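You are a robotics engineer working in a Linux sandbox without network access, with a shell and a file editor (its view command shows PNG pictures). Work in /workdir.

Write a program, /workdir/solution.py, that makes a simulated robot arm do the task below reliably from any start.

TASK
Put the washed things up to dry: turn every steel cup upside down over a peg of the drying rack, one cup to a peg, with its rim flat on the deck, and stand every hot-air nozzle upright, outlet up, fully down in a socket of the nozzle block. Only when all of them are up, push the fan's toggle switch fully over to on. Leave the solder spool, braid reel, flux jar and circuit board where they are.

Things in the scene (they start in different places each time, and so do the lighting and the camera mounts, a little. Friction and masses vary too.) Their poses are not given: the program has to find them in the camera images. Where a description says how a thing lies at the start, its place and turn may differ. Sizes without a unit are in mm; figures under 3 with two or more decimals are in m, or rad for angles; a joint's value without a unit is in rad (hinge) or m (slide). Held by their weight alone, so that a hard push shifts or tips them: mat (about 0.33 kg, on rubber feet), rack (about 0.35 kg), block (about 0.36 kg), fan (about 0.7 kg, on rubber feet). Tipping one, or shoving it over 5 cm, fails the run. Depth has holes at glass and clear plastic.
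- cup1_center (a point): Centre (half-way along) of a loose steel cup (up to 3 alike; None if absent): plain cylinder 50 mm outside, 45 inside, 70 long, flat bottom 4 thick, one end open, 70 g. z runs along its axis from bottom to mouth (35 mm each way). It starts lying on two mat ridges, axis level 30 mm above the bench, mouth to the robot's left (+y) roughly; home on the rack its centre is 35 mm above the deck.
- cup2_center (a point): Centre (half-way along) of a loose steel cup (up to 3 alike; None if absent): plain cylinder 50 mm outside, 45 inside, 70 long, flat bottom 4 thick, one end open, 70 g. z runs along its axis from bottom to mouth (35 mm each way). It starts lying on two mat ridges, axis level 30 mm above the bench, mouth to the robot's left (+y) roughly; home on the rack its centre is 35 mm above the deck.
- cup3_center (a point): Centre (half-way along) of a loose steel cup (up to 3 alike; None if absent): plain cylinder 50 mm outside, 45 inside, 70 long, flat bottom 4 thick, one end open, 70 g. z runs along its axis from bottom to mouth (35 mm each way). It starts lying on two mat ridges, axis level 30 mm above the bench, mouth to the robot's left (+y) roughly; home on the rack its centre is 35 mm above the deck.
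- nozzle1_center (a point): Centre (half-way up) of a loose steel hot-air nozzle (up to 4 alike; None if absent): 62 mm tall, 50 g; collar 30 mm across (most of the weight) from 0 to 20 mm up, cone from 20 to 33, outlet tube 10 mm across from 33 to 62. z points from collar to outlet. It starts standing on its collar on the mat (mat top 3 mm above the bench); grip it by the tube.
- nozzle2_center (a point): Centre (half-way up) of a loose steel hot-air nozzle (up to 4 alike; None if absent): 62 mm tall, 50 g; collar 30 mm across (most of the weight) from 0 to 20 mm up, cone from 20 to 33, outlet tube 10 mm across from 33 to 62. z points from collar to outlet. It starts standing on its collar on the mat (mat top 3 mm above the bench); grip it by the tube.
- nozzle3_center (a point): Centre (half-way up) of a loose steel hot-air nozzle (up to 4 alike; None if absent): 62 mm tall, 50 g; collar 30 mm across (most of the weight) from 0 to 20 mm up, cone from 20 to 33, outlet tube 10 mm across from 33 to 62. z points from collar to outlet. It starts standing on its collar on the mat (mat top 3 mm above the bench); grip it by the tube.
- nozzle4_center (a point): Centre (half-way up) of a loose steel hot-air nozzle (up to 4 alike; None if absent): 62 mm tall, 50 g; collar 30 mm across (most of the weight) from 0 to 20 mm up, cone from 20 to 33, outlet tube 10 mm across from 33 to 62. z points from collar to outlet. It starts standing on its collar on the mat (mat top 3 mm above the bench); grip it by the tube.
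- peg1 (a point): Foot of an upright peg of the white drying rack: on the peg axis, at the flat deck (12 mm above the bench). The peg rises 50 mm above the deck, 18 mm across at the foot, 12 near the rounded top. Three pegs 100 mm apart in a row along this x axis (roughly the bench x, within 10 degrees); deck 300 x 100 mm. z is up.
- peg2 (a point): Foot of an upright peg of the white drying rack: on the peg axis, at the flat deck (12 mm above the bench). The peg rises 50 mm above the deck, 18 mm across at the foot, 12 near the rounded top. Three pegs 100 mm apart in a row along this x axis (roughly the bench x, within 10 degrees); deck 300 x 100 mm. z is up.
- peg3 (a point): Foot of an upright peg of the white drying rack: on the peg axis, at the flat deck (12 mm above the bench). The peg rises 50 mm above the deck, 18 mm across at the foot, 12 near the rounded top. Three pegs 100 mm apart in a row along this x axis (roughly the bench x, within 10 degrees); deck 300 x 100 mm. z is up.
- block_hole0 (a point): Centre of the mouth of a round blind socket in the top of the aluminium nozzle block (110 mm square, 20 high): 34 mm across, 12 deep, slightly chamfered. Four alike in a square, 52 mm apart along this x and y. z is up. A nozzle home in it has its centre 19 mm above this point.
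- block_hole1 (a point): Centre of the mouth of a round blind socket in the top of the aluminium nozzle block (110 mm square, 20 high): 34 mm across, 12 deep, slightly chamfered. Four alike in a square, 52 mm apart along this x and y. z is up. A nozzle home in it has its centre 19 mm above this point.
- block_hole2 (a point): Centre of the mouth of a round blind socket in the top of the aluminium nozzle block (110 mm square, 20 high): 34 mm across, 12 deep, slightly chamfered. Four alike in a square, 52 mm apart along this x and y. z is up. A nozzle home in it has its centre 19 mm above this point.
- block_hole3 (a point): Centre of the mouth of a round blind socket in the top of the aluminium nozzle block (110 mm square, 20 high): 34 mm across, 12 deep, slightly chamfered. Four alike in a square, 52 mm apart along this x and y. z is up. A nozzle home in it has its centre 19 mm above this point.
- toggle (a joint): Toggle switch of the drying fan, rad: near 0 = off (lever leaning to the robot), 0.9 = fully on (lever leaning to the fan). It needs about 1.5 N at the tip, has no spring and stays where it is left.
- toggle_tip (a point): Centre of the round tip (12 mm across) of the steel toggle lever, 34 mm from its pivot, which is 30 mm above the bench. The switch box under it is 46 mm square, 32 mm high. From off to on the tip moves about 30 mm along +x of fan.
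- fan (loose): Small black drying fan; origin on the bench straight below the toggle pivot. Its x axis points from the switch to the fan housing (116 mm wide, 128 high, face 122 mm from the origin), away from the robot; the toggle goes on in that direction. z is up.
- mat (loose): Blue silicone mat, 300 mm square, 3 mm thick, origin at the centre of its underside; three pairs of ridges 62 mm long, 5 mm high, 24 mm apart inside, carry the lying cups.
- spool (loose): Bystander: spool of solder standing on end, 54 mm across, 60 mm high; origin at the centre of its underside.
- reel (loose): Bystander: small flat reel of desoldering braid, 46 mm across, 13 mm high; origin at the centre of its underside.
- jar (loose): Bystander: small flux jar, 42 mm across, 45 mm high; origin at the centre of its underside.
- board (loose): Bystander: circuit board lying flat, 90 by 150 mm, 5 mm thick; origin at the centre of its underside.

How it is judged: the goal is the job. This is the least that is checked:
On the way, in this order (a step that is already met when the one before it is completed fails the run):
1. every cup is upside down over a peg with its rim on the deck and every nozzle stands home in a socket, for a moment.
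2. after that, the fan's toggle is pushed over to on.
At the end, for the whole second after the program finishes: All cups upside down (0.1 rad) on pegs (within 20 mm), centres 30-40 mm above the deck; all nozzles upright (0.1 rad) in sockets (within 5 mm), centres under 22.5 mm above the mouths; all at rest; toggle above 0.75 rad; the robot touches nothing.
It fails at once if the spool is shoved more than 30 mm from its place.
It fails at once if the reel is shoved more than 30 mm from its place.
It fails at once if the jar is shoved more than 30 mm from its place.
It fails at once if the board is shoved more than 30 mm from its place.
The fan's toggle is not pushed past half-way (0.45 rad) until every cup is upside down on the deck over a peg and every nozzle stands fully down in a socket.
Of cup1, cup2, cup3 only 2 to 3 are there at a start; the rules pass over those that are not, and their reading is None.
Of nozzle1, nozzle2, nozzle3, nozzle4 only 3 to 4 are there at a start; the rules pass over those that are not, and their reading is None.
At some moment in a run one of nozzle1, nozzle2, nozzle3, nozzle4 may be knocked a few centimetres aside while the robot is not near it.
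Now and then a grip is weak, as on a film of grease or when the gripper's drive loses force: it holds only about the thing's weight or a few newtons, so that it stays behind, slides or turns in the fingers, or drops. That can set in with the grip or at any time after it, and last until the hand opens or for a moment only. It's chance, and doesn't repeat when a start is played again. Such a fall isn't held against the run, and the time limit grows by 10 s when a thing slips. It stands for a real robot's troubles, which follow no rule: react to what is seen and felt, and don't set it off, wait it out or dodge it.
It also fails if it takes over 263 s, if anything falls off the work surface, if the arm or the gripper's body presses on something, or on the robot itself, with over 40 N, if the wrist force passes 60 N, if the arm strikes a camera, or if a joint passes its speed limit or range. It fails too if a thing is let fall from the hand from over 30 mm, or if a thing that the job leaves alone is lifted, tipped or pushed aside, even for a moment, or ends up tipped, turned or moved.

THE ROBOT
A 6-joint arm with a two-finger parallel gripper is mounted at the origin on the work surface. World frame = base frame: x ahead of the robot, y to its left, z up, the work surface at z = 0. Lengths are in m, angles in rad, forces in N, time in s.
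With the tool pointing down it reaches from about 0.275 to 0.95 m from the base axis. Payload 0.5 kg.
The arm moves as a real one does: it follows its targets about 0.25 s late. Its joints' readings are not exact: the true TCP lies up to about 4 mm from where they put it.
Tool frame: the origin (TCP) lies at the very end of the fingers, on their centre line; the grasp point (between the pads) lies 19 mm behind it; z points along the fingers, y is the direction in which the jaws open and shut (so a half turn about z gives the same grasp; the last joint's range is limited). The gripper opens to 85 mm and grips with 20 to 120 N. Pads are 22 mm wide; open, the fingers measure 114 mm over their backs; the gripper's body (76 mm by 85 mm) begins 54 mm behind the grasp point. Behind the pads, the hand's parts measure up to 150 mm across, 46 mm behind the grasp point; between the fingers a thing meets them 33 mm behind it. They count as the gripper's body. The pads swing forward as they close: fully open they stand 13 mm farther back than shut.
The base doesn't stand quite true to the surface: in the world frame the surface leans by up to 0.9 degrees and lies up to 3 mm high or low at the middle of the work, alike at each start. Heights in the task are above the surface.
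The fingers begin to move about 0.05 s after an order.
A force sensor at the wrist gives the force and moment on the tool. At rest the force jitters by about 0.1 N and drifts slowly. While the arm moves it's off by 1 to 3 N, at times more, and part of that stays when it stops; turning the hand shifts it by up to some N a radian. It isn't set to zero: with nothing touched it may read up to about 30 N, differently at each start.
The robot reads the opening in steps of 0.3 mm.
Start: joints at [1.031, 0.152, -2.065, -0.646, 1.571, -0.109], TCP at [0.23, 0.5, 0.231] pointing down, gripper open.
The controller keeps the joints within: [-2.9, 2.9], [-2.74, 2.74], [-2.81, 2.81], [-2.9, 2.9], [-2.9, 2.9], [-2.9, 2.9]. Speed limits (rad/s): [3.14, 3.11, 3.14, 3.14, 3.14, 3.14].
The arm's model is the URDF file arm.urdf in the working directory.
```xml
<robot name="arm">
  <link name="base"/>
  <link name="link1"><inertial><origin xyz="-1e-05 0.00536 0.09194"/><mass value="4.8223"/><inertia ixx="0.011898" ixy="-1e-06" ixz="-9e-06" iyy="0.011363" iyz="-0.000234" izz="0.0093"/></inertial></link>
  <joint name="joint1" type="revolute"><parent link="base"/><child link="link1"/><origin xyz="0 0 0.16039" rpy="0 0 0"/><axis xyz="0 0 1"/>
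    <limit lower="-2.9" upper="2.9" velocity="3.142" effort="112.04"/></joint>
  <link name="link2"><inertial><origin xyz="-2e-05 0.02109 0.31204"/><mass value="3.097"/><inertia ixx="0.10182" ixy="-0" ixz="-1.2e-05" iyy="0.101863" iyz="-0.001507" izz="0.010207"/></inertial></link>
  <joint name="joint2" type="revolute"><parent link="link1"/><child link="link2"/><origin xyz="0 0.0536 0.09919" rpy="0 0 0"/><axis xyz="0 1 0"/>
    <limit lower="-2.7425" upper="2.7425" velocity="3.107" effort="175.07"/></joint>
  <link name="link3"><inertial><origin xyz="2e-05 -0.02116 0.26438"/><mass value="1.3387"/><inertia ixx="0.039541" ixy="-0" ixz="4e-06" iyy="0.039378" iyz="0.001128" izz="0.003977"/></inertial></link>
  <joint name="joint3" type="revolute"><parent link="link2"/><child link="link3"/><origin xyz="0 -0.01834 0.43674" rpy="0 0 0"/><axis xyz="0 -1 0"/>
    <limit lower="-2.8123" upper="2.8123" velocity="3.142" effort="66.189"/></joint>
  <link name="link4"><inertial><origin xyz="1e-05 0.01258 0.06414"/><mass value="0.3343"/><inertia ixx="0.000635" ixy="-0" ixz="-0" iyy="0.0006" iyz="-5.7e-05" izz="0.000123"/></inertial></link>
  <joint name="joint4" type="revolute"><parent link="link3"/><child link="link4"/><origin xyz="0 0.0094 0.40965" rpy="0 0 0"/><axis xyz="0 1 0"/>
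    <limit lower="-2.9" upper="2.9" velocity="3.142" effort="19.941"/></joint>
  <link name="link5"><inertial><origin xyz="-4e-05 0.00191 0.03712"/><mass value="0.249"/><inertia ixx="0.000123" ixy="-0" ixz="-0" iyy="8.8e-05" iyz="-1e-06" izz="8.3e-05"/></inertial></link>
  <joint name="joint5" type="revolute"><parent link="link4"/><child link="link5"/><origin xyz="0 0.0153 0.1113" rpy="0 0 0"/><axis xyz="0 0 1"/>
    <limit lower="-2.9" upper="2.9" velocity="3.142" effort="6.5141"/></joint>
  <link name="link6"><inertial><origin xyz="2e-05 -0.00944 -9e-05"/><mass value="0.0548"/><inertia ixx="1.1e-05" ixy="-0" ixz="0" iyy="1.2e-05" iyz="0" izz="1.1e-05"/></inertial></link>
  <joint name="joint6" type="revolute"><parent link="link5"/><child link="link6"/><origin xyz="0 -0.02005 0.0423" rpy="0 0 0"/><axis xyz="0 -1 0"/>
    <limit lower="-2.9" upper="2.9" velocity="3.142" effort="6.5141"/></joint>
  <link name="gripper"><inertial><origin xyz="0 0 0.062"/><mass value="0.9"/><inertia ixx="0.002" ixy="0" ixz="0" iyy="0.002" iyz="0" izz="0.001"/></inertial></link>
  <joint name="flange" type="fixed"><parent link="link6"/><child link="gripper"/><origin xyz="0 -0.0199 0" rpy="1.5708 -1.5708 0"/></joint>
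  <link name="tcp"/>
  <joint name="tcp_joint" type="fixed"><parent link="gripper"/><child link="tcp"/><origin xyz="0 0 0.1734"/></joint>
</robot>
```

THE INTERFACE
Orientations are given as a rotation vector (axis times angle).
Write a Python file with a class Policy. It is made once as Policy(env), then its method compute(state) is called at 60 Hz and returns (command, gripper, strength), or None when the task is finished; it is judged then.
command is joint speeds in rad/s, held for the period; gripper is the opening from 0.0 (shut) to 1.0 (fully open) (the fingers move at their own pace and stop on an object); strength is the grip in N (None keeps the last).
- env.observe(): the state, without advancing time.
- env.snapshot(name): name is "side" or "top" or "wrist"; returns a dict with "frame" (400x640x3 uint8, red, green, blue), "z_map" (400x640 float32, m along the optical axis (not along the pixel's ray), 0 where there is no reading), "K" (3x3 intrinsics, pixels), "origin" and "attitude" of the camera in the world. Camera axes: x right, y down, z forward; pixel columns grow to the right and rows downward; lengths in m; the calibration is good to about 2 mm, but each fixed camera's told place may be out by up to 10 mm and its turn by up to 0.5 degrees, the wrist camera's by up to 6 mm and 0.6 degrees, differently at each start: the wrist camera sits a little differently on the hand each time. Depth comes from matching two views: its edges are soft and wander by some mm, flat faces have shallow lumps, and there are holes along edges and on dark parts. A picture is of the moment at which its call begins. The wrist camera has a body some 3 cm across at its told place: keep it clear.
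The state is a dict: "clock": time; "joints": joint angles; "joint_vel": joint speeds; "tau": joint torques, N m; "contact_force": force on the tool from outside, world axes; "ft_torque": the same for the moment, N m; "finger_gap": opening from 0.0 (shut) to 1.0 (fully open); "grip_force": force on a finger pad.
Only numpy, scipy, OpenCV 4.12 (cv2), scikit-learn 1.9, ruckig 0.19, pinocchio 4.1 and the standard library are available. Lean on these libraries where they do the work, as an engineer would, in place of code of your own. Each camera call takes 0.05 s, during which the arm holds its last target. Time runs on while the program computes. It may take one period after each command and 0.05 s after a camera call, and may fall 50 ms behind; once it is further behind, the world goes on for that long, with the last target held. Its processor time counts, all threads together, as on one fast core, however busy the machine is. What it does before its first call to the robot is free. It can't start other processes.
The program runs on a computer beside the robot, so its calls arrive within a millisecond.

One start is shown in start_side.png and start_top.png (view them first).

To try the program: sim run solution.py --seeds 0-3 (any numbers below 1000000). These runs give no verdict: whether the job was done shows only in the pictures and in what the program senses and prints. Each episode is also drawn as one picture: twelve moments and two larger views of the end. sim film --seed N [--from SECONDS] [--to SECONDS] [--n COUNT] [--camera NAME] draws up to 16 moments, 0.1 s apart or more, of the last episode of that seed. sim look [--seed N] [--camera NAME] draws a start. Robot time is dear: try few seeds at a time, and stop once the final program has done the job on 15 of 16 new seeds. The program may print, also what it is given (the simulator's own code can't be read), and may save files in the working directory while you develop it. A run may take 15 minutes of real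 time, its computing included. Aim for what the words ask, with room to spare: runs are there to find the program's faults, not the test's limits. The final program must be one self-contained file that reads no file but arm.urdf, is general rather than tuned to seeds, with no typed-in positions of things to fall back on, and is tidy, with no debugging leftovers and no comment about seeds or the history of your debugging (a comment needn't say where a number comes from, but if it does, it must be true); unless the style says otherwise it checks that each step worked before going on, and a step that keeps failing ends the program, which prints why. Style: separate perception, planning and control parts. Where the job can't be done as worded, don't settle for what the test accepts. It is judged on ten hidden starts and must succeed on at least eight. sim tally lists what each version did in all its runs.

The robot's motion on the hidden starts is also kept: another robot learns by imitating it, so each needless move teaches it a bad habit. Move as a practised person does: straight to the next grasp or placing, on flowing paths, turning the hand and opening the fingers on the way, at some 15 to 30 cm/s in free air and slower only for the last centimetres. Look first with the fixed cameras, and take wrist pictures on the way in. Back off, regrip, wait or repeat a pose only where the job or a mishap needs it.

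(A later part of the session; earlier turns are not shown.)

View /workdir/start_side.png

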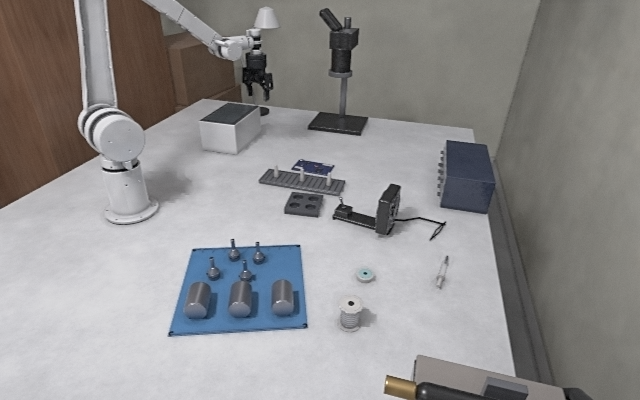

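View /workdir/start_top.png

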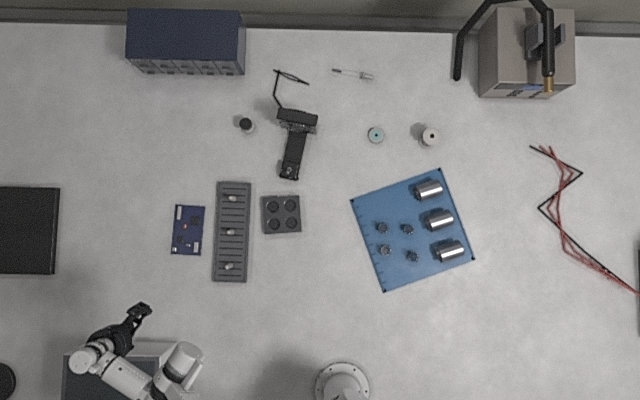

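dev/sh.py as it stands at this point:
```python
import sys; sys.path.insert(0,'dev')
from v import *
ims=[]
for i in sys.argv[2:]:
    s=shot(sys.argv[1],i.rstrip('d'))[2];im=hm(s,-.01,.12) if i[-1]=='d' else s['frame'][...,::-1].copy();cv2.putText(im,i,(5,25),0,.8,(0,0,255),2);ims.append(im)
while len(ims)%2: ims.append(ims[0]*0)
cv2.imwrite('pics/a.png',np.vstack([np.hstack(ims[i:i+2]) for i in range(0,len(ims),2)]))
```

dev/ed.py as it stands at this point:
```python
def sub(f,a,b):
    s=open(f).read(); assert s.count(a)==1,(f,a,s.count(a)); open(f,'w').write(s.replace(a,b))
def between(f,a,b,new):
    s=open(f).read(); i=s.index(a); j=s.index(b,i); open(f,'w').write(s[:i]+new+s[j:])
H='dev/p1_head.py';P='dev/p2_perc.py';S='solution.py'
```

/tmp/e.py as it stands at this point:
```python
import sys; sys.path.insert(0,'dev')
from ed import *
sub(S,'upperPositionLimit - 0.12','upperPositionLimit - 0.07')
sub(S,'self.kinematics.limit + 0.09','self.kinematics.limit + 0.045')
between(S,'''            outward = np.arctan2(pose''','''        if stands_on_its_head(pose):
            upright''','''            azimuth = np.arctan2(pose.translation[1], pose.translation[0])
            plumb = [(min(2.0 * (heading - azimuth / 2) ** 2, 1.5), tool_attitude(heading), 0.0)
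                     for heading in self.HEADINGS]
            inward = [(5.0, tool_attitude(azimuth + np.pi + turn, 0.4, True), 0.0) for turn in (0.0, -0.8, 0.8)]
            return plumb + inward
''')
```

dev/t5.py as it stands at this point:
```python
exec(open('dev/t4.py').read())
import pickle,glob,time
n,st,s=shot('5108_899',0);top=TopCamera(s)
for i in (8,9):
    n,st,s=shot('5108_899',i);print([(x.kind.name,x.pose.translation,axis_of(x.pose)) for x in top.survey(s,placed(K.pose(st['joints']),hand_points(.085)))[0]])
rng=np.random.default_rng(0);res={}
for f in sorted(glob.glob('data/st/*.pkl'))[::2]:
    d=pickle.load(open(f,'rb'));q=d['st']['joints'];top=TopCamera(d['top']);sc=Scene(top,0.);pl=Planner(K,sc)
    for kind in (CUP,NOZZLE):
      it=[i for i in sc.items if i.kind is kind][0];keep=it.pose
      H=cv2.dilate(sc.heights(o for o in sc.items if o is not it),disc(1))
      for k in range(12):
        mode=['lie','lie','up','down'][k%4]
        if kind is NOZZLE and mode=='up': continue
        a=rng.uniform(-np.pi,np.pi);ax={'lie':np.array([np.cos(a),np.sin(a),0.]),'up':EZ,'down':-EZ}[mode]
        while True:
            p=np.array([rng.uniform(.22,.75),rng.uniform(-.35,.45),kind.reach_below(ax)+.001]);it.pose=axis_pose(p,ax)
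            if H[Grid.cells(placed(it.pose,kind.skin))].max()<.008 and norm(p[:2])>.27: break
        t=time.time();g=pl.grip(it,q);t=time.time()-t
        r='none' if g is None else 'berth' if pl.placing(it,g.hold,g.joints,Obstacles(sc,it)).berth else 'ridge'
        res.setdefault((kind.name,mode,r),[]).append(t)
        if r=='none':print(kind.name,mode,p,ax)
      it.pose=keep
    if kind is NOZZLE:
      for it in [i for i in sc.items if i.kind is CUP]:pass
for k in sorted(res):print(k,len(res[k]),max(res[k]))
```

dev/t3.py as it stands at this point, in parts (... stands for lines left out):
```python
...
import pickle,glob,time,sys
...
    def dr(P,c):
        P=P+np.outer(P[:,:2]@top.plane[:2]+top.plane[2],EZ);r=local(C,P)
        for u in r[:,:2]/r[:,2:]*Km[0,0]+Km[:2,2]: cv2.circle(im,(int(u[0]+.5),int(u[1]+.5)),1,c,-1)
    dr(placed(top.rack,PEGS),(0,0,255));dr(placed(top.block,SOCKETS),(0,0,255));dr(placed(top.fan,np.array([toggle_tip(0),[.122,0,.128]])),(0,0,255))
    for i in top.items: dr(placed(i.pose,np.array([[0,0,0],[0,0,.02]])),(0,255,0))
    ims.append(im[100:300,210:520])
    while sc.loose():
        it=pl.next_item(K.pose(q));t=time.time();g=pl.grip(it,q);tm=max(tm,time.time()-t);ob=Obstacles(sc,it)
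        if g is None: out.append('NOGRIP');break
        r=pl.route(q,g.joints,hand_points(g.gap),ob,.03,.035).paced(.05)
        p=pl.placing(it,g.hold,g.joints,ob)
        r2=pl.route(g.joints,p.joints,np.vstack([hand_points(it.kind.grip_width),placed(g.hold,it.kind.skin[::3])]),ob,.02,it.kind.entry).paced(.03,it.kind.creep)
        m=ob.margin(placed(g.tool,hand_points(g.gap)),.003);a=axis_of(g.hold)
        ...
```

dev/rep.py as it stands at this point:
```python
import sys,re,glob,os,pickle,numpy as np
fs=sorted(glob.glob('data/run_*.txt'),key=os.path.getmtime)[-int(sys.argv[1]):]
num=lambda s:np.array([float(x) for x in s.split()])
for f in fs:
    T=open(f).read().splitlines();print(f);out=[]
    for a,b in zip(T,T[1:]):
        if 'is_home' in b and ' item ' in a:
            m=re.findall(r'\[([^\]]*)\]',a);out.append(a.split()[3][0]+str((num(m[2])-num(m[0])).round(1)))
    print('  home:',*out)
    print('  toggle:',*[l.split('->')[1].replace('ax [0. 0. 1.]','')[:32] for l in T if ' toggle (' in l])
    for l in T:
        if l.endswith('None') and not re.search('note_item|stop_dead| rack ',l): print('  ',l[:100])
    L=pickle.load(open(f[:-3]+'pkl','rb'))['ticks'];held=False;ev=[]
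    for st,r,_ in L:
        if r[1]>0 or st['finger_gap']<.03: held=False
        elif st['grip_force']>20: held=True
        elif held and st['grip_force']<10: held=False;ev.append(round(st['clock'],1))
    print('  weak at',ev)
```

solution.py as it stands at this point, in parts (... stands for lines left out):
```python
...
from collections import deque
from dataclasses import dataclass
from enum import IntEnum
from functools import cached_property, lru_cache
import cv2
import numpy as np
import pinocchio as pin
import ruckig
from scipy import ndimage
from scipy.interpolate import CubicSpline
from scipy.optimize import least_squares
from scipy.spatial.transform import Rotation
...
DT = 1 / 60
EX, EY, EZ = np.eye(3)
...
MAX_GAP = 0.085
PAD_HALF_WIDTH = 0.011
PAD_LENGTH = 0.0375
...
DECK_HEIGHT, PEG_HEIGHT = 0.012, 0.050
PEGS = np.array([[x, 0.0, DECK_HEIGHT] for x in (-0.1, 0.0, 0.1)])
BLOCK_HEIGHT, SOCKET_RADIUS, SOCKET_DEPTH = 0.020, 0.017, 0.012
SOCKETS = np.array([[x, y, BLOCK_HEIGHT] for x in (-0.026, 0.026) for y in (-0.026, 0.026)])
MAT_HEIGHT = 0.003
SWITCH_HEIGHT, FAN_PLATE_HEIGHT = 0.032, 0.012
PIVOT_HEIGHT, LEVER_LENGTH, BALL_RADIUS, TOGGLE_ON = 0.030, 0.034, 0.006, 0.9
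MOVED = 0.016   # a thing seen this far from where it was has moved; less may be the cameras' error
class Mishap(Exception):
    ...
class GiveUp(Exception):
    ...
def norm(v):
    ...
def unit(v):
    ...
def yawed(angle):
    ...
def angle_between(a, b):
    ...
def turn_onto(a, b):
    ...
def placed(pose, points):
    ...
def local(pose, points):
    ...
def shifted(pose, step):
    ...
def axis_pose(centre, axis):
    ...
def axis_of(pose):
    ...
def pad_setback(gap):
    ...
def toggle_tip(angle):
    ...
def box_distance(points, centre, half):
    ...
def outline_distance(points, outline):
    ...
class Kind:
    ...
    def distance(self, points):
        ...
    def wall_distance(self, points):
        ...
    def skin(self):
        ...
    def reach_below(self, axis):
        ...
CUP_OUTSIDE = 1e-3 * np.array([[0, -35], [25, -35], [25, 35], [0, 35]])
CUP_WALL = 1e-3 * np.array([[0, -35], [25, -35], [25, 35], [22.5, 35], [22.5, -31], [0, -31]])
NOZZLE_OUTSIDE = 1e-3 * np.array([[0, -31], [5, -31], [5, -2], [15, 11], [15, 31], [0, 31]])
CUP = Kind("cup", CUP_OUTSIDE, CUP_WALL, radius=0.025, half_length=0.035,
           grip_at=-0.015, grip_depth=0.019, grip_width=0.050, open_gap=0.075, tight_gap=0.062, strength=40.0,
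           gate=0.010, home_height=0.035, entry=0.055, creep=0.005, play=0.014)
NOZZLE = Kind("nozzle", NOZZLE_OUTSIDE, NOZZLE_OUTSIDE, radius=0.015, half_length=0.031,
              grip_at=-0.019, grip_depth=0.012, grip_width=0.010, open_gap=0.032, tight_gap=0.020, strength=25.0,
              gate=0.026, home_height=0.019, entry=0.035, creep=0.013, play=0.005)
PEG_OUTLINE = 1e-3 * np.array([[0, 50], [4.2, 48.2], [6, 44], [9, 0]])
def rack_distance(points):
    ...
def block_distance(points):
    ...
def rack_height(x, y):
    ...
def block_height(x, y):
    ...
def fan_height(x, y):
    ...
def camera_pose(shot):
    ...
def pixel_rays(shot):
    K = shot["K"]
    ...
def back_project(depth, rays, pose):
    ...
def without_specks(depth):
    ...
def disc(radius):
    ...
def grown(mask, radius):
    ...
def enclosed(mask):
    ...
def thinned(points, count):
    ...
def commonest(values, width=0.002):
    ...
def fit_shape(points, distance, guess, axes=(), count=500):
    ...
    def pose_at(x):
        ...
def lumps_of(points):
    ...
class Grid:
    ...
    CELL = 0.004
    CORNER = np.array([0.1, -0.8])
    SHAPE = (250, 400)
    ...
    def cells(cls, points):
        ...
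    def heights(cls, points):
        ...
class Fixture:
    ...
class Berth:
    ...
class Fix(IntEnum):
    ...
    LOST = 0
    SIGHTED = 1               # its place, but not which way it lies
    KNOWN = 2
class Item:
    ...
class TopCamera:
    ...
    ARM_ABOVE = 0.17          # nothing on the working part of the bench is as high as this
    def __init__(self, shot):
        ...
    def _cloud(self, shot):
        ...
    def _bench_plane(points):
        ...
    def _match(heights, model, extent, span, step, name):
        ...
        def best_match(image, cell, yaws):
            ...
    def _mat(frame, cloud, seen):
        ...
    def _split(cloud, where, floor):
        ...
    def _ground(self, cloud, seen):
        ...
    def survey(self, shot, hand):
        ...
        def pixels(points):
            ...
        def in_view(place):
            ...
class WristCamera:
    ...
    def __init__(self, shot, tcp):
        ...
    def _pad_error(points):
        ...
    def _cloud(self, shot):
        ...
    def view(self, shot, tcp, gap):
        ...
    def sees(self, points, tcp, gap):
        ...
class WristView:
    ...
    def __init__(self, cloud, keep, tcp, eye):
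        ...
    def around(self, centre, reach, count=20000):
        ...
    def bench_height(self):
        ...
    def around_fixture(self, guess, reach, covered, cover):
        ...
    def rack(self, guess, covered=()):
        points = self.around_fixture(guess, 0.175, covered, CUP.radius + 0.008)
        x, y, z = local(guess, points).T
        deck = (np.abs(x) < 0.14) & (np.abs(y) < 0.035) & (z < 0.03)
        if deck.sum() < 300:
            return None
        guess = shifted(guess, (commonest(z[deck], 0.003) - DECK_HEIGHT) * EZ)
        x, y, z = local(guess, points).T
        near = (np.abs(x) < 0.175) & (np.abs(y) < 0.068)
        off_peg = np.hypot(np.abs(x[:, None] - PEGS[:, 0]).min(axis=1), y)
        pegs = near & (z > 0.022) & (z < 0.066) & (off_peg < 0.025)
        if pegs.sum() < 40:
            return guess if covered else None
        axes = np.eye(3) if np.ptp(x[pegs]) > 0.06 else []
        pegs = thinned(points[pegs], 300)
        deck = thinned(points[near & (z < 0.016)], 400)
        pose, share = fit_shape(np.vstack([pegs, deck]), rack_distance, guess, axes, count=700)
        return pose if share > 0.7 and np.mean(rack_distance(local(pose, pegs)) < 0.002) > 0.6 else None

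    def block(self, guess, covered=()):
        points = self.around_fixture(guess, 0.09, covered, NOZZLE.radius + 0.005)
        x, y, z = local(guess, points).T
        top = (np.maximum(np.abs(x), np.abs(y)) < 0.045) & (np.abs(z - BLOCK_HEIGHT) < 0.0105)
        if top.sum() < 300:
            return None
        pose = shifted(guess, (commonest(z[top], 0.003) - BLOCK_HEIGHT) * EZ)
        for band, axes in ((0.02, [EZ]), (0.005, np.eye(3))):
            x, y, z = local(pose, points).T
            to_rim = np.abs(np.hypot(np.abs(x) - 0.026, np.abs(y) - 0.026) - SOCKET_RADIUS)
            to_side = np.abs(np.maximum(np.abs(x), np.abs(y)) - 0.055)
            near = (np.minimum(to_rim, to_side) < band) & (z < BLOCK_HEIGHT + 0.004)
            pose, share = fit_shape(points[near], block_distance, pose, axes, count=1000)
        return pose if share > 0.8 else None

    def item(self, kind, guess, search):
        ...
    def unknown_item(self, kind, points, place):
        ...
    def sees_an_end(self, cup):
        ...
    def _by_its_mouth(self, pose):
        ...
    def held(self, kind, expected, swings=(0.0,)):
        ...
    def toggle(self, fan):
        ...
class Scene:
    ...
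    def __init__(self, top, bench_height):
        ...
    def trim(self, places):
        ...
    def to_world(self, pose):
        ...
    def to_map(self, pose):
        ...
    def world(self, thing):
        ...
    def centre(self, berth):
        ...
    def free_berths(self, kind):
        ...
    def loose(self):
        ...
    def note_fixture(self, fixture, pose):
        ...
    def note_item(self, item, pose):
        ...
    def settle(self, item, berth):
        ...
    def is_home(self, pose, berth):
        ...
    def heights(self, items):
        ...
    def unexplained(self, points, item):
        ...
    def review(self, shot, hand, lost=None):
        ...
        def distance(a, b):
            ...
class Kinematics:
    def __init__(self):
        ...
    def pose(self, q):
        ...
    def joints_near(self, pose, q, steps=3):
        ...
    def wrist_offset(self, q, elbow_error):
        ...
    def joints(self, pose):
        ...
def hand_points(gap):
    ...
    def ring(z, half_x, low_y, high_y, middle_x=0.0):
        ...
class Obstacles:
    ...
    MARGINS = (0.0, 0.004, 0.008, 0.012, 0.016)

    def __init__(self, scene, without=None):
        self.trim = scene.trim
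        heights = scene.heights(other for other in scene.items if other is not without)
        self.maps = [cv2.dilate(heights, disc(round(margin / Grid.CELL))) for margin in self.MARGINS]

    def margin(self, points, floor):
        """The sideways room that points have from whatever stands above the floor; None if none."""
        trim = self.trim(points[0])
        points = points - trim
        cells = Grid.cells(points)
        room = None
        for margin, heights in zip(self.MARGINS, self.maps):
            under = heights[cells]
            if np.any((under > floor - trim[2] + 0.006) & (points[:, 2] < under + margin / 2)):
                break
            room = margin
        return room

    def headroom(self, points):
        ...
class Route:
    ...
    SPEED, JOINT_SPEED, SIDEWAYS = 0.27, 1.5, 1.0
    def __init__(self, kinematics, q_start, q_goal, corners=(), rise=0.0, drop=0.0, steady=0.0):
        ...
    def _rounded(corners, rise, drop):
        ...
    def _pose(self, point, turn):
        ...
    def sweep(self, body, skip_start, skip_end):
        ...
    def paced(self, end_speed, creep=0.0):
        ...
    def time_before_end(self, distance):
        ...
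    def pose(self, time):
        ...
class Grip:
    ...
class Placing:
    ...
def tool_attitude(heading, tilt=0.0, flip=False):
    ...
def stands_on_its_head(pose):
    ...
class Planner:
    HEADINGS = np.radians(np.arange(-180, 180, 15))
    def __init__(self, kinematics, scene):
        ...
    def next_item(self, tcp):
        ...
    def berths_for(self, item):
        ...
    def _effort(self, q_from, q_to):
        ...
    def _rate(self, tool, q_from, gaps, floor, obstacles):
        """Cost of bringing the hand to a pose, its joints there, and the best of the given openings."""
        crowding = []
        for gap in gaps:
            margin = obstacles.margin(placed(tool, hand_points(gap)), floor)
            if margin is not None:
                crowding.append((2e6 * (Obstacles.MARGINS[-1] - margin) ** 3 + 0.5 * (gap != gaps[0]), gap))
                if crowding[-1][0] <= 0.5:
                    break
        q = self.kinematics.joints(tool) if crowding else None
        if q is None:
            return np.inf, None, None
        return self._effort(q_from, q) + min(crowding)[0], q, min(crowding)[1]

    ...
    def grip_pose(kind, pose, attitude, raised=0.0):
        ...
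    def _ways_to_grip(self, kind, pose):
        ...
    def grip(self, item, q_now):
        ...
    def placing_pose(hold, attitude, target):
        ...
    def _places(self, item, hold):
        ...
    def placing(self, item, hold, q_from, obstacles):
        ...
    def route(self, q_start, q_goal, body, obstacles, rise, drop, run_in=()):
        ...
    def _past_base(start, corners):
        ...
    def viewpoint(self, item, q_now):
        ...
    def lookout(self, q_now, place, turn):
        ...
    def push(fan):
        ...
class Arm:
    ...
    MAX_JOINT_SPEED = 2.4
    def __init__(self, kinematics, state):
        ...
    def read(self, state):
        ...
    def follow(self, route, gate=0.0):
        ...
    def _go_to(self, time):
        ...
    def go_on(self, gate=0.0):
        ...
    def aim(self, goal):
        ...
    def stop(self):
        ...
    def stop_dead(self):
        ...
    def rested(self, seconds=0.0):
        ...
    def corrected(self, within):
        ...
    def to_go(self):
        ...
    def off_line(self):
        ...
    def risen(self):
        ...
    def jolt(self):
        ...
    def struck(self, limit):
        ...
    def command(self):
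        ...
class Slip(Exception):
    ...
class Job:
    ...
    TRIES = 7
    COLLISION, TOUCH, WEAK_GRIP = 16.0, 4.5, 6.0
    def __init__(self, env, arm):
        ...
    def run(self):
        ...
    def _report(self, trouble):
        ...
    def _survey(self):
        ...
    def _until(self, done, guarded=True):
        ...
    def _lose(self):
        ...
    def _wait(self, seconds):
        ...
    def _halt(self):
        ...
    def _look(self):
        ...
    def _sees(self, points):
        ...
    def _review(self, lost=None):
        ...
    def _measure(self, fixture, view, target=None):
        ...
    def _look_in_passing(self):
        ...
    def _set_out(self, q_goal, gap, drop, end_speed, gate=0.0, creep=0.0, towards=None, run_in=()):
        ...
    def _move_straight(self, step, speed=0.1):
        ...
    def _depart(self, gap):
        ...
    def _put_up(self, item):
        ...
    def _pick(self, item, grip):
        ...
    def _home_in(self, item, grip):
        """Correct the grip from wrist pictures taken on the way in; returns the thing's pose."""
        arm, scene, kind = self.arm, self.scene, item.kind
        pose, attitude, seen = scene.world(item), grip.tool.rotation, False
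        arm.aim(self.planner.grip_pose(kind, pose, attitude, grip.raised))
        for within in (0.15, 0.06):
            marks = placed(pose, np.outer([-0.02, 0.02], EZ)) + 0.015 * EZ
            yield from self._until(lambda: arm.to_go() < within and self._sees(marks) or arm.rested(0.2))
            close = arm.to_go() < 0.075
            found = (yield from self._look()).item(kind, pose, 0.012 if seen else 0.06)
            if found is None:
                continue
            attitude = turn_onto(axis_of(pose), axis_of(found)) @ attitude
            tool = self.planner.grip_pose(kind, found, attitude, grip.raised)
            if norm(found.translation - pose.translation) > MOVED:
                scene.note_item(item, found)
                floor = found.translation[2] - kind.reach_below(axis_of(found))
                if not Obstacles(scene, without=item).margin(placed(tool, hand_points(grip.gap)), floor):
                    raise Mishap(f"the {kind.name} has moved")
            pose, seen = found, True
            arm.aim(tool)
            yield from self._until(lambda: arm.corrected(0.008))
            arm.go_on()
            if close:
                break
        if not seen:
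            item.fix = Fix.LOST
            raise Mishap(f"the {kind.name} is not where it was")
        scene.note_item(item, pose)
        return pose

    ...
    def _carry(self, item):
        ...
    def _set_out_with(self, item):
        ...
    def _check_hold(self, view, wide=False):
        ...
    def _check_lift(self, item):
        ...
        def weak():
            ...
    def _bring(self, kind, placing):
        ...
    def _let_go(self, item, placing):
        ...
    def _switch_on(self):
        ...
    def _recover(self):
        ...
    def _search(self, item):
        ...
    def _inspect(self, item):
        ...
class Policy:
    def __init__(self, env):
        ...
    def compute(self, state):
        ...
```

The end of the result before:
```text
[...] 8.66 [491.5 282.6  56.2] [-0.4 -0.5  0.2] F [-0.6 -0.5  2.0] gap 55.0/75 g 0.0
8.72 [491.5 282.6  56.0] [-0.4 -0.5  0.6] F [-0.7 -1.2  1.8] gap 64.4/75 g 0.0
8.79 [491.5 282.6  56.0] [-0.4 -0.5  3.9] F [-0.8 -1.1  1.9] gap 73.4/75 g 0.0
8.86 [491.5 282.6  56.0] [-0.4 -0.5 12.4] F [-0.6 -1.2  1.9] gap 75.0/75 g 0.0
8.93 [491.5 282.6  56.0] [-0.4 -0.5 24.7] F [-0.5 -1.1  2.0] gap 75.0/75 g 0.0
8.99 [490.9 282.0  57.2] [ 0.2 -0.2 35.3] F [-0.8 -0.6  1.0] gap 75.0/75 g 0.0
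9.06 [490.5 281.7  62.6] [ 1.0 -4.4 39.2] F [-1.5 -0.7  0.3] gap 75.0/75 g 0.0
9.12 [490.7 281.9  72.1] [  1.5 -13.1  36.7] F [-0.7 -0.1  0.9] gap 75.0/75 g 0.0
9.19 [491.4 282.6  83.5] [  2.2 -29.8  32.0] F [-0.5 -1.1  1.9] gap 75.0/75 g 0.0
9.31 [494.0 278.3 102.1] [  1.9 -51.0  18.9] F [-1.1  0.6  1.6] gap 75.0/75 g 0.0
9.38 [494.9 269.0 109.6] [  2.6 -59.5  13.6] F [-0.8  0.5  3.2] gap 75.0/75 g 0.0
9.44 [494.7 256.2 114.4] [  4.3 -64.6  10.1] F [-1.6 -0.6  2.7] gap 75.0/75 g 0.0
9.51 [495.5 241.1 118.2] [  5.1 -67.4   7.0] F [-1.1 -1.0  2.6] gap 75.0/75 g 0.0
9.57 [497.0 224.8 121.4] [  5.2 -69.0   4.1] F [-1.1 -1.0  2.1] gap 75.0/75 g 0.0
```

```bash
cd /workdir && python dev/sh.py 4983_958 1 2 7 4; grep -h " rack " data/run_*.txt | awk '{print ($NF=="None")?"None":"ok", ($1<0.1)?"start":($1<3)?"pass":"later"}' | sort | uniq -c; for f in data/run_*.txt; do echo $f $(grep " rack " $f | head -3 | awk '{print $1, ($NF=="None")?"None":"ok"}'); done
```

View /workdir/pics/a.png

```text
      7 None later
      1 None pass
      1 None start
     47 ok later
     10 ok start
data/run_4799_594.txt 0.00 ok 7.14 None 9.04 ok
data/run_4831_650.txt 0.00 ok 7.64 ok 9.51 ok
data/run_4847_584.txt 0.00 ok 7.75 ok 9.58 ok
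data/run_4912_896.txt 0.00 ok 6.97 ok 8.85 ok
data/run_4956_804.txt 0.00 ok 7.61 ok 9.43 ok
data/run_4983_958.txt 0.00 None 1.14 None 7.46 None
data/run_5005_740.txt 0.00 ok 9.09 ok 11.03 ok
data/run_5099_898.txt 0.00 ok 10.19 ok 11.97 ok
data/run_5108_899.txt 0.00 ok 20.54 None 22.54 ok
data/run_5125_718.txt 0.00 ok 7.28 ok 9.21 ok
data/run_5154_611.txt 0.00 ok 7.13 ok 8.95 ok
```

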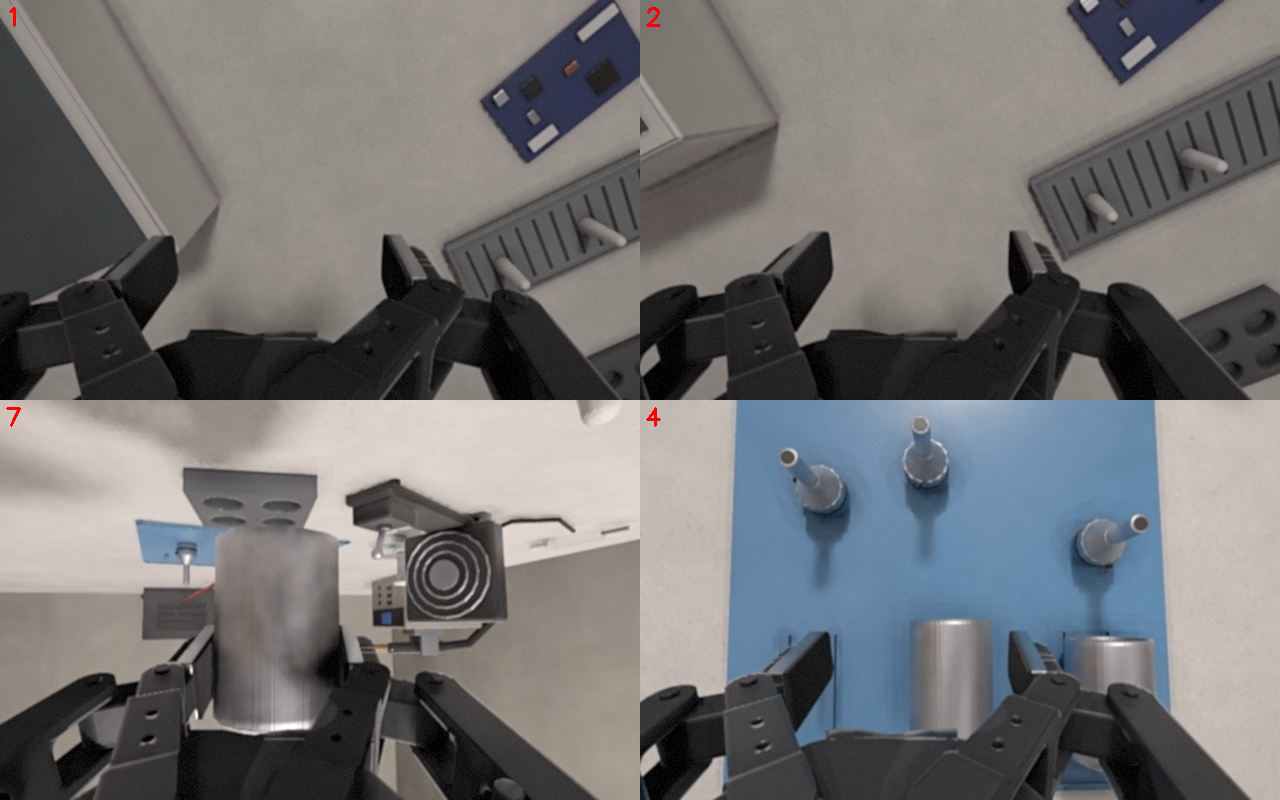

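```bash
cd /workdir && cat > /tmp/a.py <<'E'
exec(open('dev/t4.py').read())
import pickle,glob
_f=fit_shape
def fit_shape(p,d,g,a=(),count=500):
    r=_f(p,d,g,a,count)
    if d is rack_distance and V: print('  ',len(p),(r[0].translation-g.translation)*1e3,pin.log3(r[0].rotation@g.rotation.T),r[1],np.mean(rack_distance(local(r[0],p[:300]))<.002))
    return r
V=1
run='4983_958';n,st,s=shot(run,0);top=TopCamera(s);v=view(run,1);sc=Scene(top,v.bench_height());print(sc.world(sc.rack),v.bench_height())
for i in (1,2): print(view(run,i).rack(sc.world(sc.rack)))
for f in sorted(glob.glob('data/st/*.pkl')):
    d=pickle.load(open(f,'rb'));q=d['st']['joints'];top=TopCamera(d['top']);w=WristCamera(d['wrist'],K.pose(q));v=w.view(d['wrist'],K.pose(q),.085);sc=Scene(top,v.bench_height())
    print(f,v.rack(sc.world(sc.rack)) is not None,end='')
E
python /tmp/a.py
```

```text
  R =
  0.998917 -0.0465253          0
 0.0465253   0.998917          0
         0          0          1
  p =       0.48      0.304 0.00434041
 0.004340407904237509
   590 [-1.5755  1.2092 -0.6002] [0.0064 0.0171 0.0174] 0.7033898305084746 0.68
None
   536 [-3.7287 -0.1767 -0.0188] [0.0049 0.016  0.0141] 0.753731343283582 0.7566666666666667
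None
   502 [ 2.8525 -6.3235  0.2492] [ 0.  0. -0.] 0.8466135458167331 0.9433333333333334
data/st/4749_649.pkl True   587 [2.0282 5.3775 0.1562] [0.0072 0.0089 0.0192] 0.9080068143100511 0.97
data/st/4799_594.pkl True   617 [ 3.8404  6.948  -0.6172] [0.0074 0.0186 0.0141] 0.9367909238249594 0.9666666666666667
data/st/4847_584.pkl True   612 [1.8158 5.4922 0.0925] [ 0. -0.  0.] 0.8774509803921569 0.94
data/st/4854_810.pkl True   647 [2.0455 5.3535 0.0929] [ 0. -0.  0.] 0.874806800618238 0.93
data/st/4862_505.pkl True   594 [-4.4314 -4.6379 -1.0935] [-0.0036  0.0218  0.0221] 0.9023569023569024 0.9566666666666667
data/st/4879_767.pkl True   534 [-10.4971  -5.7023   0.1715] [-0.0006  0.0127 -0.0029] 0.9138576779026217 0.96
data/st/4882_863.pkl True   589 [-8.7292  7.6522 -0.3548] [0.0022 0.0093 0.0284] 0.9168081494057725 0.98
data/st/4887_688.pkl True   557 [ 5.8736  9.764  -1.0348] [0.0112 0.0169 0.0078] 0.9192100538599641 0.9733333333333334
data/st/4890_528.pkl True   512 [-5.4262 10.2129  0.1548] [ 0.  0. -0.] 0.8671875 0.95
data/st/4894_894.pkl True   547 [-6.8252  4.4994 -0.4261] [ 0.0081  0.0078 -0.1076] 0.7641681901279708 0.7633333333333333
data/st/4899_843.pkl True   644 [-7.6963  8.9365 -0.2912] [ 0.0031  0.0075 -0.0081] 0.8819875776397516 0.9533333333333334
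data/st/4909_913.pkl True   651 [-5.9017  3.2691  0.1229] [0. 0. 0.] 0.8786482334869432 0.9633333333333334
data/st/4915_503.pkl True   542 [-13.0457  -5.2316   0.0504] [ 0.  0. -0.] 0.8985239852398524 0.97
data/st/4918_847.pkl True   581 [ 5.9884  6.5834 -0.1769] [0.0018 0.0177 0.0062] 0.9259896729776248 0.9866666666666667
data/st/4925_757.pkl True   531 [-2.2865  2.3846 -0.5316] [0.0009 0.0167 0.0001] 0.9190207156308852 0.96
data/st/4942_789.pkl True   567 [-5.1563  9.0703 -0.5863] [0.0111 0.0129 0.0217] 0.9329805996472663 0.9833333333333333
data/st/4981_729.pkl True   591 [-0.1752  1.6719 -0.4165] [0.0043 0.0149 0.0183] 0.7208121827411168 0.72
data/st/4983_958.pkl True   561 [-9.728  10.1216 -0.3142] [0.0108 0.01   0.0133] 0.9197860962566845 0.9766666666666667
data/st/4987_652.pkl True   549 [-5.4499 -8.7303  0.0657] [0.0009 0.0123 0.0121] 0.8998178506375227 0.98
data/st/5000_556.pkl True   540 [-6.1812  5.5699 -0.2039] [-0.0018  0.0117  0.0119] 0.8962962962962963 0.97
data/st/5005_740.pkl True   549 [ -2.723  -15.2506   0.0181] [ 0.0016  0.0169 -0.0152] 0.9216757741347905 0.9666666666666667
data/st/5041_726.pkl True   575 [-2.1777  2.5778 -0.8918] [0.0056 0.019  0.0337] 0.8956521739130435 0.9566666666666667
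data/st/5049_610.pkl True   637 [-0.1091  9.4864 -0.7788] [ 0.0062  0.0175 -0.1061] 0.7770800627943485 0.7466666666666667
data/st/5053_509.pkl True   571 [ 0.7571 11.8447 -0.6054] [0.0078 0.0156 0.0102] 0.9404553415061296 0.9766666666666667
data/st/5066_669.pkl Truedata/st/5077_847.pkl False   574 [-4.3013  3.2708 -0.3406] [0.0059 0.009  0.0051] 0.7439024390243902 0.7366666666666667
data/st/5079_690.pkl False   592 [-8.8699  0.0323 -0.5682] [-0.0088  0.015  -0.0101] 0.9121621621621622 0.97
data/st/5083_694.pkl True   581 [-1.1305 -5.8269  0.3517] [ 0. -0.  0.] 0.8674698795180723 0.9533333333333334
data/st/5088_764.pkl Truedata/st/5089_686.pkl False   563 [-7.6516 -7.8562 -0.2157] [0.0019 0.0076 0.0038] 0.9218472468916519 0.9666666666666667
data/st/5099_898.pkl True   593 [-0.5702  9.9935 -1.0742] [0.0018 0.0192 0.0117] 0.893760539629005 0.9633333333333334
data/st/5108_899.pkl True   553 [ 2.1282 -6.2277 -0.4746] [0.0002 0.0184 0.0045] 0.9240506329113924 0.98
data/st/5112_860.pkl True   556 [-0.1833 -0.7603 -0.0447] [0.005  0.0074 0.0137] 0.9118705035971223 0.9766666666666667
data/st/5118_598.pkl True   538 [-6.6073  1.2672  0.4791] [ 0.  0. -0.] 0.6115241635687733 0.6766666666666666
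data/st/5121_882.pkl False   563 [-10.7885 -12.7312   0.1188] [-0.0053  0.006   0.0013] 0.8987566607460036 0.96
data/st/5134_664.pkl True   530 [-11.2832  -7.6819  -0.265 ] [0.0077 0.0114 0.001 ] 0.9169811320754717 0.9766666666666667
data/st/5138_679.pkl True   548 [-2.4081  3.6678  0.0543] [ 0. -0.  0.] 0.7025547445255474 0.7233333333333334
data/st/5139_866.pkl True   463 [1.087  6.0342 0.1807] [ 0. -0.  0.] 0.8423326133909287 0.92
data/st/5158_564.pkl True   544 [-9.1687 12.1396 -0.5128] [-0.0001  0.0167  0.0327] 0.9154411764705882 0.98
data/st/5215_777.pkl True   555 [-13.3763  -2.1054   0.0532] [-0.0009  0.0083  0.0082] 0.9207207207207208 0.97
data/st/g0_1121.pkl True   574 [-7.2578  6.7856 -0.9108] [ 0.0025  0.0183 -0.0773] 0.794425087108014 0.7566666666666667
data/st/g1_1123.pkl True   552 [ 1.5836 -4.7795  0.049 ] [-0.0011  0.0168  0.0171] 0.7318840579710145 0.7266666666666667
data/st/g2_1120.pkl False   560 [-10.8537   0.8924   0.0592] [0.0024 0.0216 0.016 ] 0.9517857142857142 0.9766666666666667
data/st/g3_1118.pkl True   562 [ 3.654   2.1966 -0.1569] [-0.0017  0.0168  0.0273] 0.9128113879003559 0.9666666666666667
data/st/g4_1651.pkl True   543 [ 1.0439 -1.9699  0.1381] [ 0. -0.  0.] 0.8379373848987108 0.9533333333333334
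data/st/g5_1654.pkl True   589 [-0.7695  6.1589 -0.5091] [0.0018 0.0178 0.0282] 0.8896434634974533 0.96
data/st/g6_1657.pkl True   549 [-3.1752  2.9273 -0.7639] [-0.002   0.0127 -0.1448] 0.7158469945355191 0.6866666666666666
data/st/g7_1660.pkl False
```

```bash
cd /workdir && cat > /tmp/e.py <<'E'
import sys; sys.path.insert(0,'dev')
from ed import *
between(S,'''        off_peg = np.hypot(''','''    def block(self, guess''','''        off_peg = np.c_[x - PEGS[np.abs(x[:, None] - PEGS[:, 0]).argmin(axis=1), 0], y, np.zeros_like(z)]
        pegs = near & (z > 0.022) & (z < 0.066) & (norm(off_peg) < 0.027)
        if pegs.sum() < 40:
            return guess if covered else None
        axes = np.eye(3) if np.ptp(x[pegs]) > 0.06 else []
        off_peg, pegs = off_peg[pegs] @ guess.rotation.T, points[pegs]
        behind = 0.006 * (pegs - self.eye) / norm(pegs - self.eye)[:, None]     # from a peg's face to its axis
        guess = shifted(guess, np.median(off_peg + behind, axis=0) * [1, 1, 0])
        pegs, deck = thinned(pegs, 300), thinned(points[near & (z < 0.016)], 400)
        pose, share = fit_shape(np.vstack([pegs, deck]), rack_distance, guess, axes, count=700)
        return pose if share > 0.75 and np.mean(rack_distance(local(pose, pegs)) < 0.002) > 0.85 else None

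''')
sub(S,'''    def margin(self, points, floor):
        """The sideways room that points have from whatever stands above the floor; None if none."""
        trim = self.trim(points[0])
        points = points - trim
''','''    def margin(self, tool, gap, floor):
        """The sideways room that the hand has from whatever stands above the floor; None if none."""
        trim = self.trim(tool.translation)
        points = placed(tool, hand_points(gap)) - trim
        if points[hand_points(gap)[:, 2] < -0.07, 2].min() < 0.022:      # the body and the camera
            return None
''')
sub(S,'obstacles.margin(placed(tool, hand_points(gap)), floor)','obstacles.margin(tool, gap, floor)')
sub(S,'.margin(placed(tool, hand_points(grip.gap)), floor)','.margin(tool, grip.gap, floor)')
sub('dev/t3.py','ob.margin(placed(g.tool,hand_points(g.gap)),.003)','ob.margin(g.tool,g.gap,.003)')
E
python /tmp/e.py; python /tmp/a.py | tail -52 | cut -c1-150; python dev/t3.py | sed 's/ n0.32.m16//g' | cut -d' ' -f1,9-; python dev/t5.py | tail -8
```

```text
   0.997513  -0.0686255   0.0160746
  0.0687237     0.99762 -0.00563632
 -0.0156495  0.00672701    0.999855
  p =     0.484549     0.295695 -0.000542263

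   502 [ 1.4004 -1.9941  0.2493] [ 0.  0. -0.] 0.8466135458167331 0.9433333333333334
data/st/4749_649.pkl True   587 [ 1.0153 -1.2744  0.1562] [0.0072 0.0089 0.0192] 0.9080068143100511 0.97
data/st/4799_594.pkl True   617 [ 0.6295 -0.848  -0.6172] [0.0074 0.0186 0.0141] 0.9367909238249594 0.9666666666666667
data/st/4847_584.pkl True   612 [ 0.6387 -1.4314  0.0925] [ 0. -0.  0.] 0.8774509803921569 0.94
data/st/4854_810.pkl True   647 [ 0.8862 -1.3698  0.0929] [ 0. -0.  0.] 0.874806800618238 0.93
data/st/4862_505.pkl True   594 [ 0.5867 -0.7106 -1.0935] [-0.0036  0.0218  0.0221] 0.9023569023569024 0.9566666666666667
data/st/4879_767.pkl True   534 [ 1.1777 -1.5426  0.1715] [-0.0006  0.0127 -0.0029] 0.9138576779026217 0.96
data/st/4882_863.pkl True   589 [ 1.2725  0.1591 -0.3548] [0.0022 0.0093 0.0285] 0.9168081494057725 0.98
data/st/4887_688.pkl True   557 [ 1.1601 -1.3443 -1.0348] [0.0112 0.0169 0.0078] 0.9192100538599641 0.9733333333333334
data/st/4890_528.pkl True   512 [ 1.3113 -1.9122  0.1548] [ 0.  0. -0.] 0.8671875 0.95
data/st/4894_894.pkl True   547 [ 1.1761 -2.1794 -0.4068] [ 0.0094  0.0074 -0.0025] 0.9049360146252285 0.97
data/st/4899_843.pkl True   644 [ 0.9534 -2.1669 -0.2912] [ 0.0031  0.0075 -0.0081] 0.8819875776397516 0.9533333333333334
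data/st/4909_913.pkl True   651 [ 0.3819 -1.8136  0.1229] [0. 0. 0.] 0.8786482334869432 0.9633333333333334
data/st/4915_503.pkl True   542 [ 1.2549 -2.1197  0.0504] [ 0.  0. -0.] 0.8985239852398524 0.97
data/st/4918_847.pkl True   581 [ 0.8532 -2.0144 -0.1769] [0.0018 0.0177 0.0062] 0.9259896729776248 0.9866666666666667
data/st/4925_757.pkl True   531 [ 0.8755 -2.0233 -0.5316] [0.0009 0.0167 0.0001] 0.9190207156308852 0.96
data/st/4942_789.pkl True   567 [ 1.3237  0.0801 -0.5863] [0.0111 0.0129 0.0217] 0.9329805996472663 0.9833333333333333
data/st/4981_729.pkl True   591 [ 0.1367 -0.5137 -0.5879] [0.0053 0.0145 0.0236] 0.9170896785109983 0.9766666666666667
data/st/4983_958.pkl True   561 [ 0.794  -0.7928 -0.3142] [0.0108 0.01   0.0133] 0.9197860962566845 0.9766666666666667
data/st/4987_652.pkl True   549 [-0.3243 -2.2922  0.0657] [0.0009 0.0123 0.0121] 0.8998178506375227 0.98
data/st/5000_556.pkl True   540 [ 1.2468 -1.4257 -0.2039] [-0.0018  0.0117  0.0119] 0.8962962962962963 0.97
data/st/5005_740.pkl True   549 [ 1.1365 -2.5929  0.0181] [ 0.0016  0.0169 -0.0152] 0.9216757741347905 0.9666666666666667
data/st/5041_726.pkl True   576 [ 0.3217 -0.0019 -0.8917] [0.0056 0.019  0.0337] 0.8940972222222222 0.9533333333333334
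data/st/5049_610.pkl True   637 [-0.1507 -1.3258 -0.7954] [0.0067 0.0172 0.0086] 0.9246467817896389 0.97
data/st/5053_509.pkl True   571 [ 0.9393 -1.174  -0.6054] [0.0078 0.0156 0.0102] 0.9404553415061296 0.9766666666666667
data/st/5066_669.pkl Truedata/st/5077_847.pkl False   574 [ 0.6765 -1.8955 -0.4342] [0.0058 0.0091 0.0053] 0.9076655052264808 0.9733333333333334
data/st/5079_690.pkl True   592 [ 0.805  -2.3873 -0.5682] [-0.0088  0.015  -0.0101] 0.9121621621621622 0.97
data/st/5083_694.pkl True   581 [ 0.5793 -1.61    0.3519] [ 0. -0.  0.] 0.8674698795180723 0.9533333333333334
data/st/5088_764.pkl Truedata/st/5089_686.pkl False   563 [ 0.5884 -1.7831 -0.2157] [0.0019 0.0076 0.0038] 0.9218472468916519 0.9666666666666667
data/st/5099_898.pkl True   593 [ 0.3698 -1.1483 -1.0742] [0.0018 0.0192 0.0117] 0.893760539629005 0.9633333333333334
data/st/5108_899.pkl True   553 [ 0.4505 -1.7537 -0.4745] [0.0002 0.0184 0.0045] 0.9240506329113924 0.98
data/st/5112_860.pkl True   556 [ 1.003  -1.1377 -0.0447] [0.005  0.0074 0.0137] 0.9118705035971223 0.9766666666666667
data/st/5118_598.pkl True   538 [ 0.8828 -1.5612  0.3772] [ 0.  0. -0.] 0.7973977695167286 0.94
data/st/5121_882.pkl True   563 [ 1.1604 -2.4754  0.1188] [-0.0053  0.006   0.0013] 0.8987566607460036 0.96
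data/st/5134_664.pkl True   530 [ 0.5725 -2.0428 -0.265 ] [0.0077 0.0114 0.001 ] 0.9169811320754717 0.9766666666666667
data/st/5138_679.pkl True   548 [ 1.0495 -1.432   0.0668] [ 0. -0.  0.] 0.8722627737226277 0.9533333333333334
data/st/5139_866.pkl True   463 [ 1.6454 -2.6925  0.1807] [ 0. -0.  0.] 0.8423326133909287 0.92
data/st/5158_564.pkl True   545 [ 0.5651 -0.4575 -0.5129] [-0.0001  0.0167  0.0329] 0.9137614678899083 0.98
data/st/5215_777.pkl True   555 [ 1.6778 -1.9688  0.0532] [-0.0009  0.0083  0.0082] 0.9207207207207208 0.97
data/st/g0_1121.pkl True   574 [ 0.848  -0.6189 -0.9384] [0.0035 0.0182 0.0204] 0.9390243902439024 0.9666666666666667
data/st/g1_1123.pkl True   552 [ 0.3313 -0.6286 -0.0441] [-0.0002  0.0172  0.0245] 0.9202898550724637 0.98
data/st/g2_1120.pkl True   560 [ 0.6418 -1.8148  0.0592] [0.0024 0.0216 0.016 ] 0.9517857142857142 0.9766666666666667
data/st/g3_1118.pkl True   562 [ 0.6773 -0.7808 -0.1568] [-0.0017  0.0168  0.0273] 0.9128113879003559 0.9666666666666667
data/st/g4_1651.pkl True   543 [ 2.0351 -0.8989  0.1381] [ 0. -0.  0.] 0.8379373848987108 0.9533333333333334
data/st/g5_1654.pkl True   589 [ 0.3167 -0.6224 -0.5091] [0.0018 0.0178 0.0282] 0.8896434634974533 0.96
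data/st/g6_1657.pkl True   549 [ 0.3301 -2.5507 -0.8302] [-0.0025  0.0134 -0.008 ] 0.8979963570127505 0.9666666666666667
data/st/g7_1660.pkl True
4749_649 -11 c45/75/m12 c45/75/m12 c45/75/m16 T^0.10 d97
4799_594 -32 c45/75/m12 c45/75/m12 c45/75/m16 T^0.10 d99
4847_584 c45/75/m12 c53/75/m12 c45/75/m16 T^0.10 d113
4854_810 c45/75/m12 c61/75/m12 c45/75/m16 T^0.10 d106
4862_505 c53/75/m16 c45/75/m16 T^0.10 d111
4879_767 fan -27 c45/75/m12 c45/75/m16 T^0.10 d143
4882_863 fan -32 c45/75/m12 c45/75/m12 c45/75/m16 T^0.10 d112
4887_688 -24 c45/75/m12 c45/75/m16 T^0.10 d175
4890_528 -35 c45/75/m12 c45/75/m16 T^0.10 d124
4894_894 c61/75/m12 c45/75/m16 c45/75/m16 T^0.10 d214
4899_843 fan -43 c45/75/m12 c45/75/m12 c45/75/m16 T^0.10 d134
4909_913 c45/75/m12 c45/75/m12 T^0.10 d156
4915_503 -11 c45/75/m12 c45/75/m16 T^0.10 d85
4918_847 -24 c45/75/m16 c45/75/m12 c45/75/m16 T^0.10 d135
4925_757 fan -8 c45/75/m16 c45/75/m16 T^0.10 d128
4942_789 -11 c45/75/m12 c45/75/m16R c45/75/m16 T^0.10 d43
4981_729 fan -32 c45/75/m16 c53/75/m12 c45/75/m16 T^0.10 d125
4983_958 -29 c53/75/m12R c45/75/m16 T^0.10 d63
4987_652 -11 c45/62/m12 c45/75/m12 c45/75/m16 T^0.10 d56
5000_556 fan 0 c45/75/m16 c45/75/m16 T^0.10 d140
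5005_740 fan 5 c45/75/m12 c61/62/m8 T^0.09 d54
5041_726 -59 c45/75/m16 c45/75/m16 T^0.10 d84
5049_610 -16 c45/75/m12 c45/75/m16 T^0.10 d81
5053_509 -37 c53/75/m12 c45/75/m12 c45/75/m16 T^0.10 d213
5066_669 -43 c-45/75/m16 c-45/75/m16 T^0.10 d125
5077_847 c45/75/m12 c45/75/m12 c45/75/m16 T^0.10 d150
5079_690 -21 c45/75/m12 c53/75/m12 c45/75/m16 T^0.10 d122
5083_694 c-45/75/m12 c-45/75/m16 c-45/75/m16 T^0.10 d111
5088_764 fan -21 c45/62/m12 c45/75/m16 c-45/75/m16 T^0.09 d63
5089_686 c45/75/m12 c45/75/m12 c45/75/m16 T^0.10 d122
5099_898 -5 c45/62/m12 c61/75/m16 c45/75/m16 T^0.10 d125
5108_899 -35 c45/75/m12 c45/75/m16 T^0.10 d110
5112_860 c45/75/m12 c45/75/m16 T^0.10 d135
5118_598 -16 c45/75/m12 c45/75/m16 T^0.10 d126
5121_882 -5 c45/75/m16 c53/75/m16 T^0.10 d103
5134_664 -8 c45/75/m16 c45/75/m16 T^0.09 d63
5138_679 c45/75/m12 c45/75/m16 T^0.10 d178
5139_866 fan 5 c45/75/m12R c45/75/m16 T^0.10 d80
5158_564 fan 8 c45/75/m12 c45/75/m16 T^0.10 d119
5215_777 -29 c45/75/m16 c45/62/m12 c45/75/m16 T^0.10 d123
g0_1121 -8 c53/75/m12 c45/75/m16 T^0.10 d115
g1_1123 -21 c61/75/m12 c45/75/m16 T^0.10 d102
g2_1120 c53/75/m12 c45/75/m12 c53/75/m16 T^0.10 d143
g3_1118 fan -37 c45/75/m16 c45/75/m12 T^0.10 d113
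g4_1651 c45/75/m12 c45/75/m16 T^0.10 d50
g5_1654 c45/75/m12 c45/75/m16 T^0.10 d56
g6_1657 fan -11 c45/75/m16 c45/75/m16 T^0.10 d178
g7_1660 c45/75/m12 c45/75/m16 T^0.10 d81
0.07930922508239746
('cup', 'down', 'berth') 72 0.026484251022338867
('cup', 'lie', 'berth') 122 0.08622503280639648
('cup', 'lie', 'none') 1 0.008222818374633789
('cup', 'lie', 'ridge') 21 0.05573391914367676
('cup', 'up', 'ridge') 72 0.05105948448181152
('nozzle', 'down', 'berth') 72 0.022380352020263672
('nozzle', 'lie', 'berth') 125 0.040889739990234375
('nozzle', 'lie', 'none') 19 0.0245058536529541
```

```bash
cd /workdir && cat > /tmp/a.py <<'E'
exec(open('dev/t4.py').read())
import pickle,glob,re
rng=np.random.default_rng(1)
num=lambda s:np.array([float(x) for x in s.split()])
for f in sorted(glob.glob('data/run_*.txt')):
    run=f[9:-4];T=open(f).read().splitlines();top=TopCamera(shot(run,0)[2]);w=setup(run);done=set();out=[]
    for l in T:
        if ' shot ' in l: i=int(l.split()[2]);continue
        k=l.split()[1]
        if k in('block','toggle') and k not in done and not l.endswith('None'):
            done.add(k);v=view(run,i,w);p=num(re.findall(r'\[([^\]]*)\]',l)[0])/1e3;E=[]
            for t in range(14):
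                d=rng.uniform(-1,1,3)*[.013,.013,.005];base=top.block if k=='block' else top.fan
                g=pin.SE3(yawed(rng.uniform(-.05,.05))@base.rotation,p+d)
                r=v.block(g) if k=='block' else v.toggle(g)
                r=r[0] if isinstance(r,tuple) else r
                E.append('N' if r is None else f"{norm(r.translation-p)*1e3:.0f}")
            out+= [k,*E]
    print(run,*out)
E
python /tmp/a.py
```

```text
4799_594 block 0 0 0 0 0 0 0 0 0 0 0 0 0 0 toggle 0 0 0 0 0 0 0 0 0 0 0 0 0 0
4831_650 block 0 0 0 0 0 0 0 0 0 0 0 0 0 0 toggle 0 0 0 0 0 0 0 0 0 0 0 0 0 0
4847_584 block 0 0 0 0 0 0 0 0 0 0 0 0 1 0 toggle 0 0 0 0 0 0 0 0 0 0 0 0 0 0
4912_896 block 0 1 0 0 0 0 0 0 0 1 0 0 0 0 toggle 2 2 2 2 2 2 2 3 2 2 2 2 2 3
4956_804 block 0 0 0 0 0 0 0 0 0 0 0 0 0 0 toggle 0 0 0 0 0 0 0 0 0 0 0 0 0 0
4983_958 block 0 0 0 0 0 0 0 0 0 0 0 0 0 1 toggle 0 0 0 0 0 0 0 0 0 0 0 0 0 0
5005_740 block 0 0 0 0 0 0 0 0 0 0 0 0 0 0 toggle 0 0 0 0 0 0 0 0 0 0 0 0 0 0
5099_898 block 0 0 0 0 0 0 0 0 0 0 0 0 0 0 toggle 0 0 0 0 0 0 0 0 0 0 0 0 0 0
5108_899 block 0 0 0 0 0 0 0 0 0 0 0 0 0 0 toggle 0 0 0 0 0 0 0 0 0 0 0 0 0 0
5125_718 block 0 0 0 0 0 0 0 0 0 0 0 0 0 0 toggle 0 0 0 0 0 0 0 0 0 0 0 0 0 0
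5154_611 block 0 0 0 0 0 0 0 0 0 0 0 0 0 0 toggle 0 0 0 0 0 0 0 0 0 0 0 0 0 0
```

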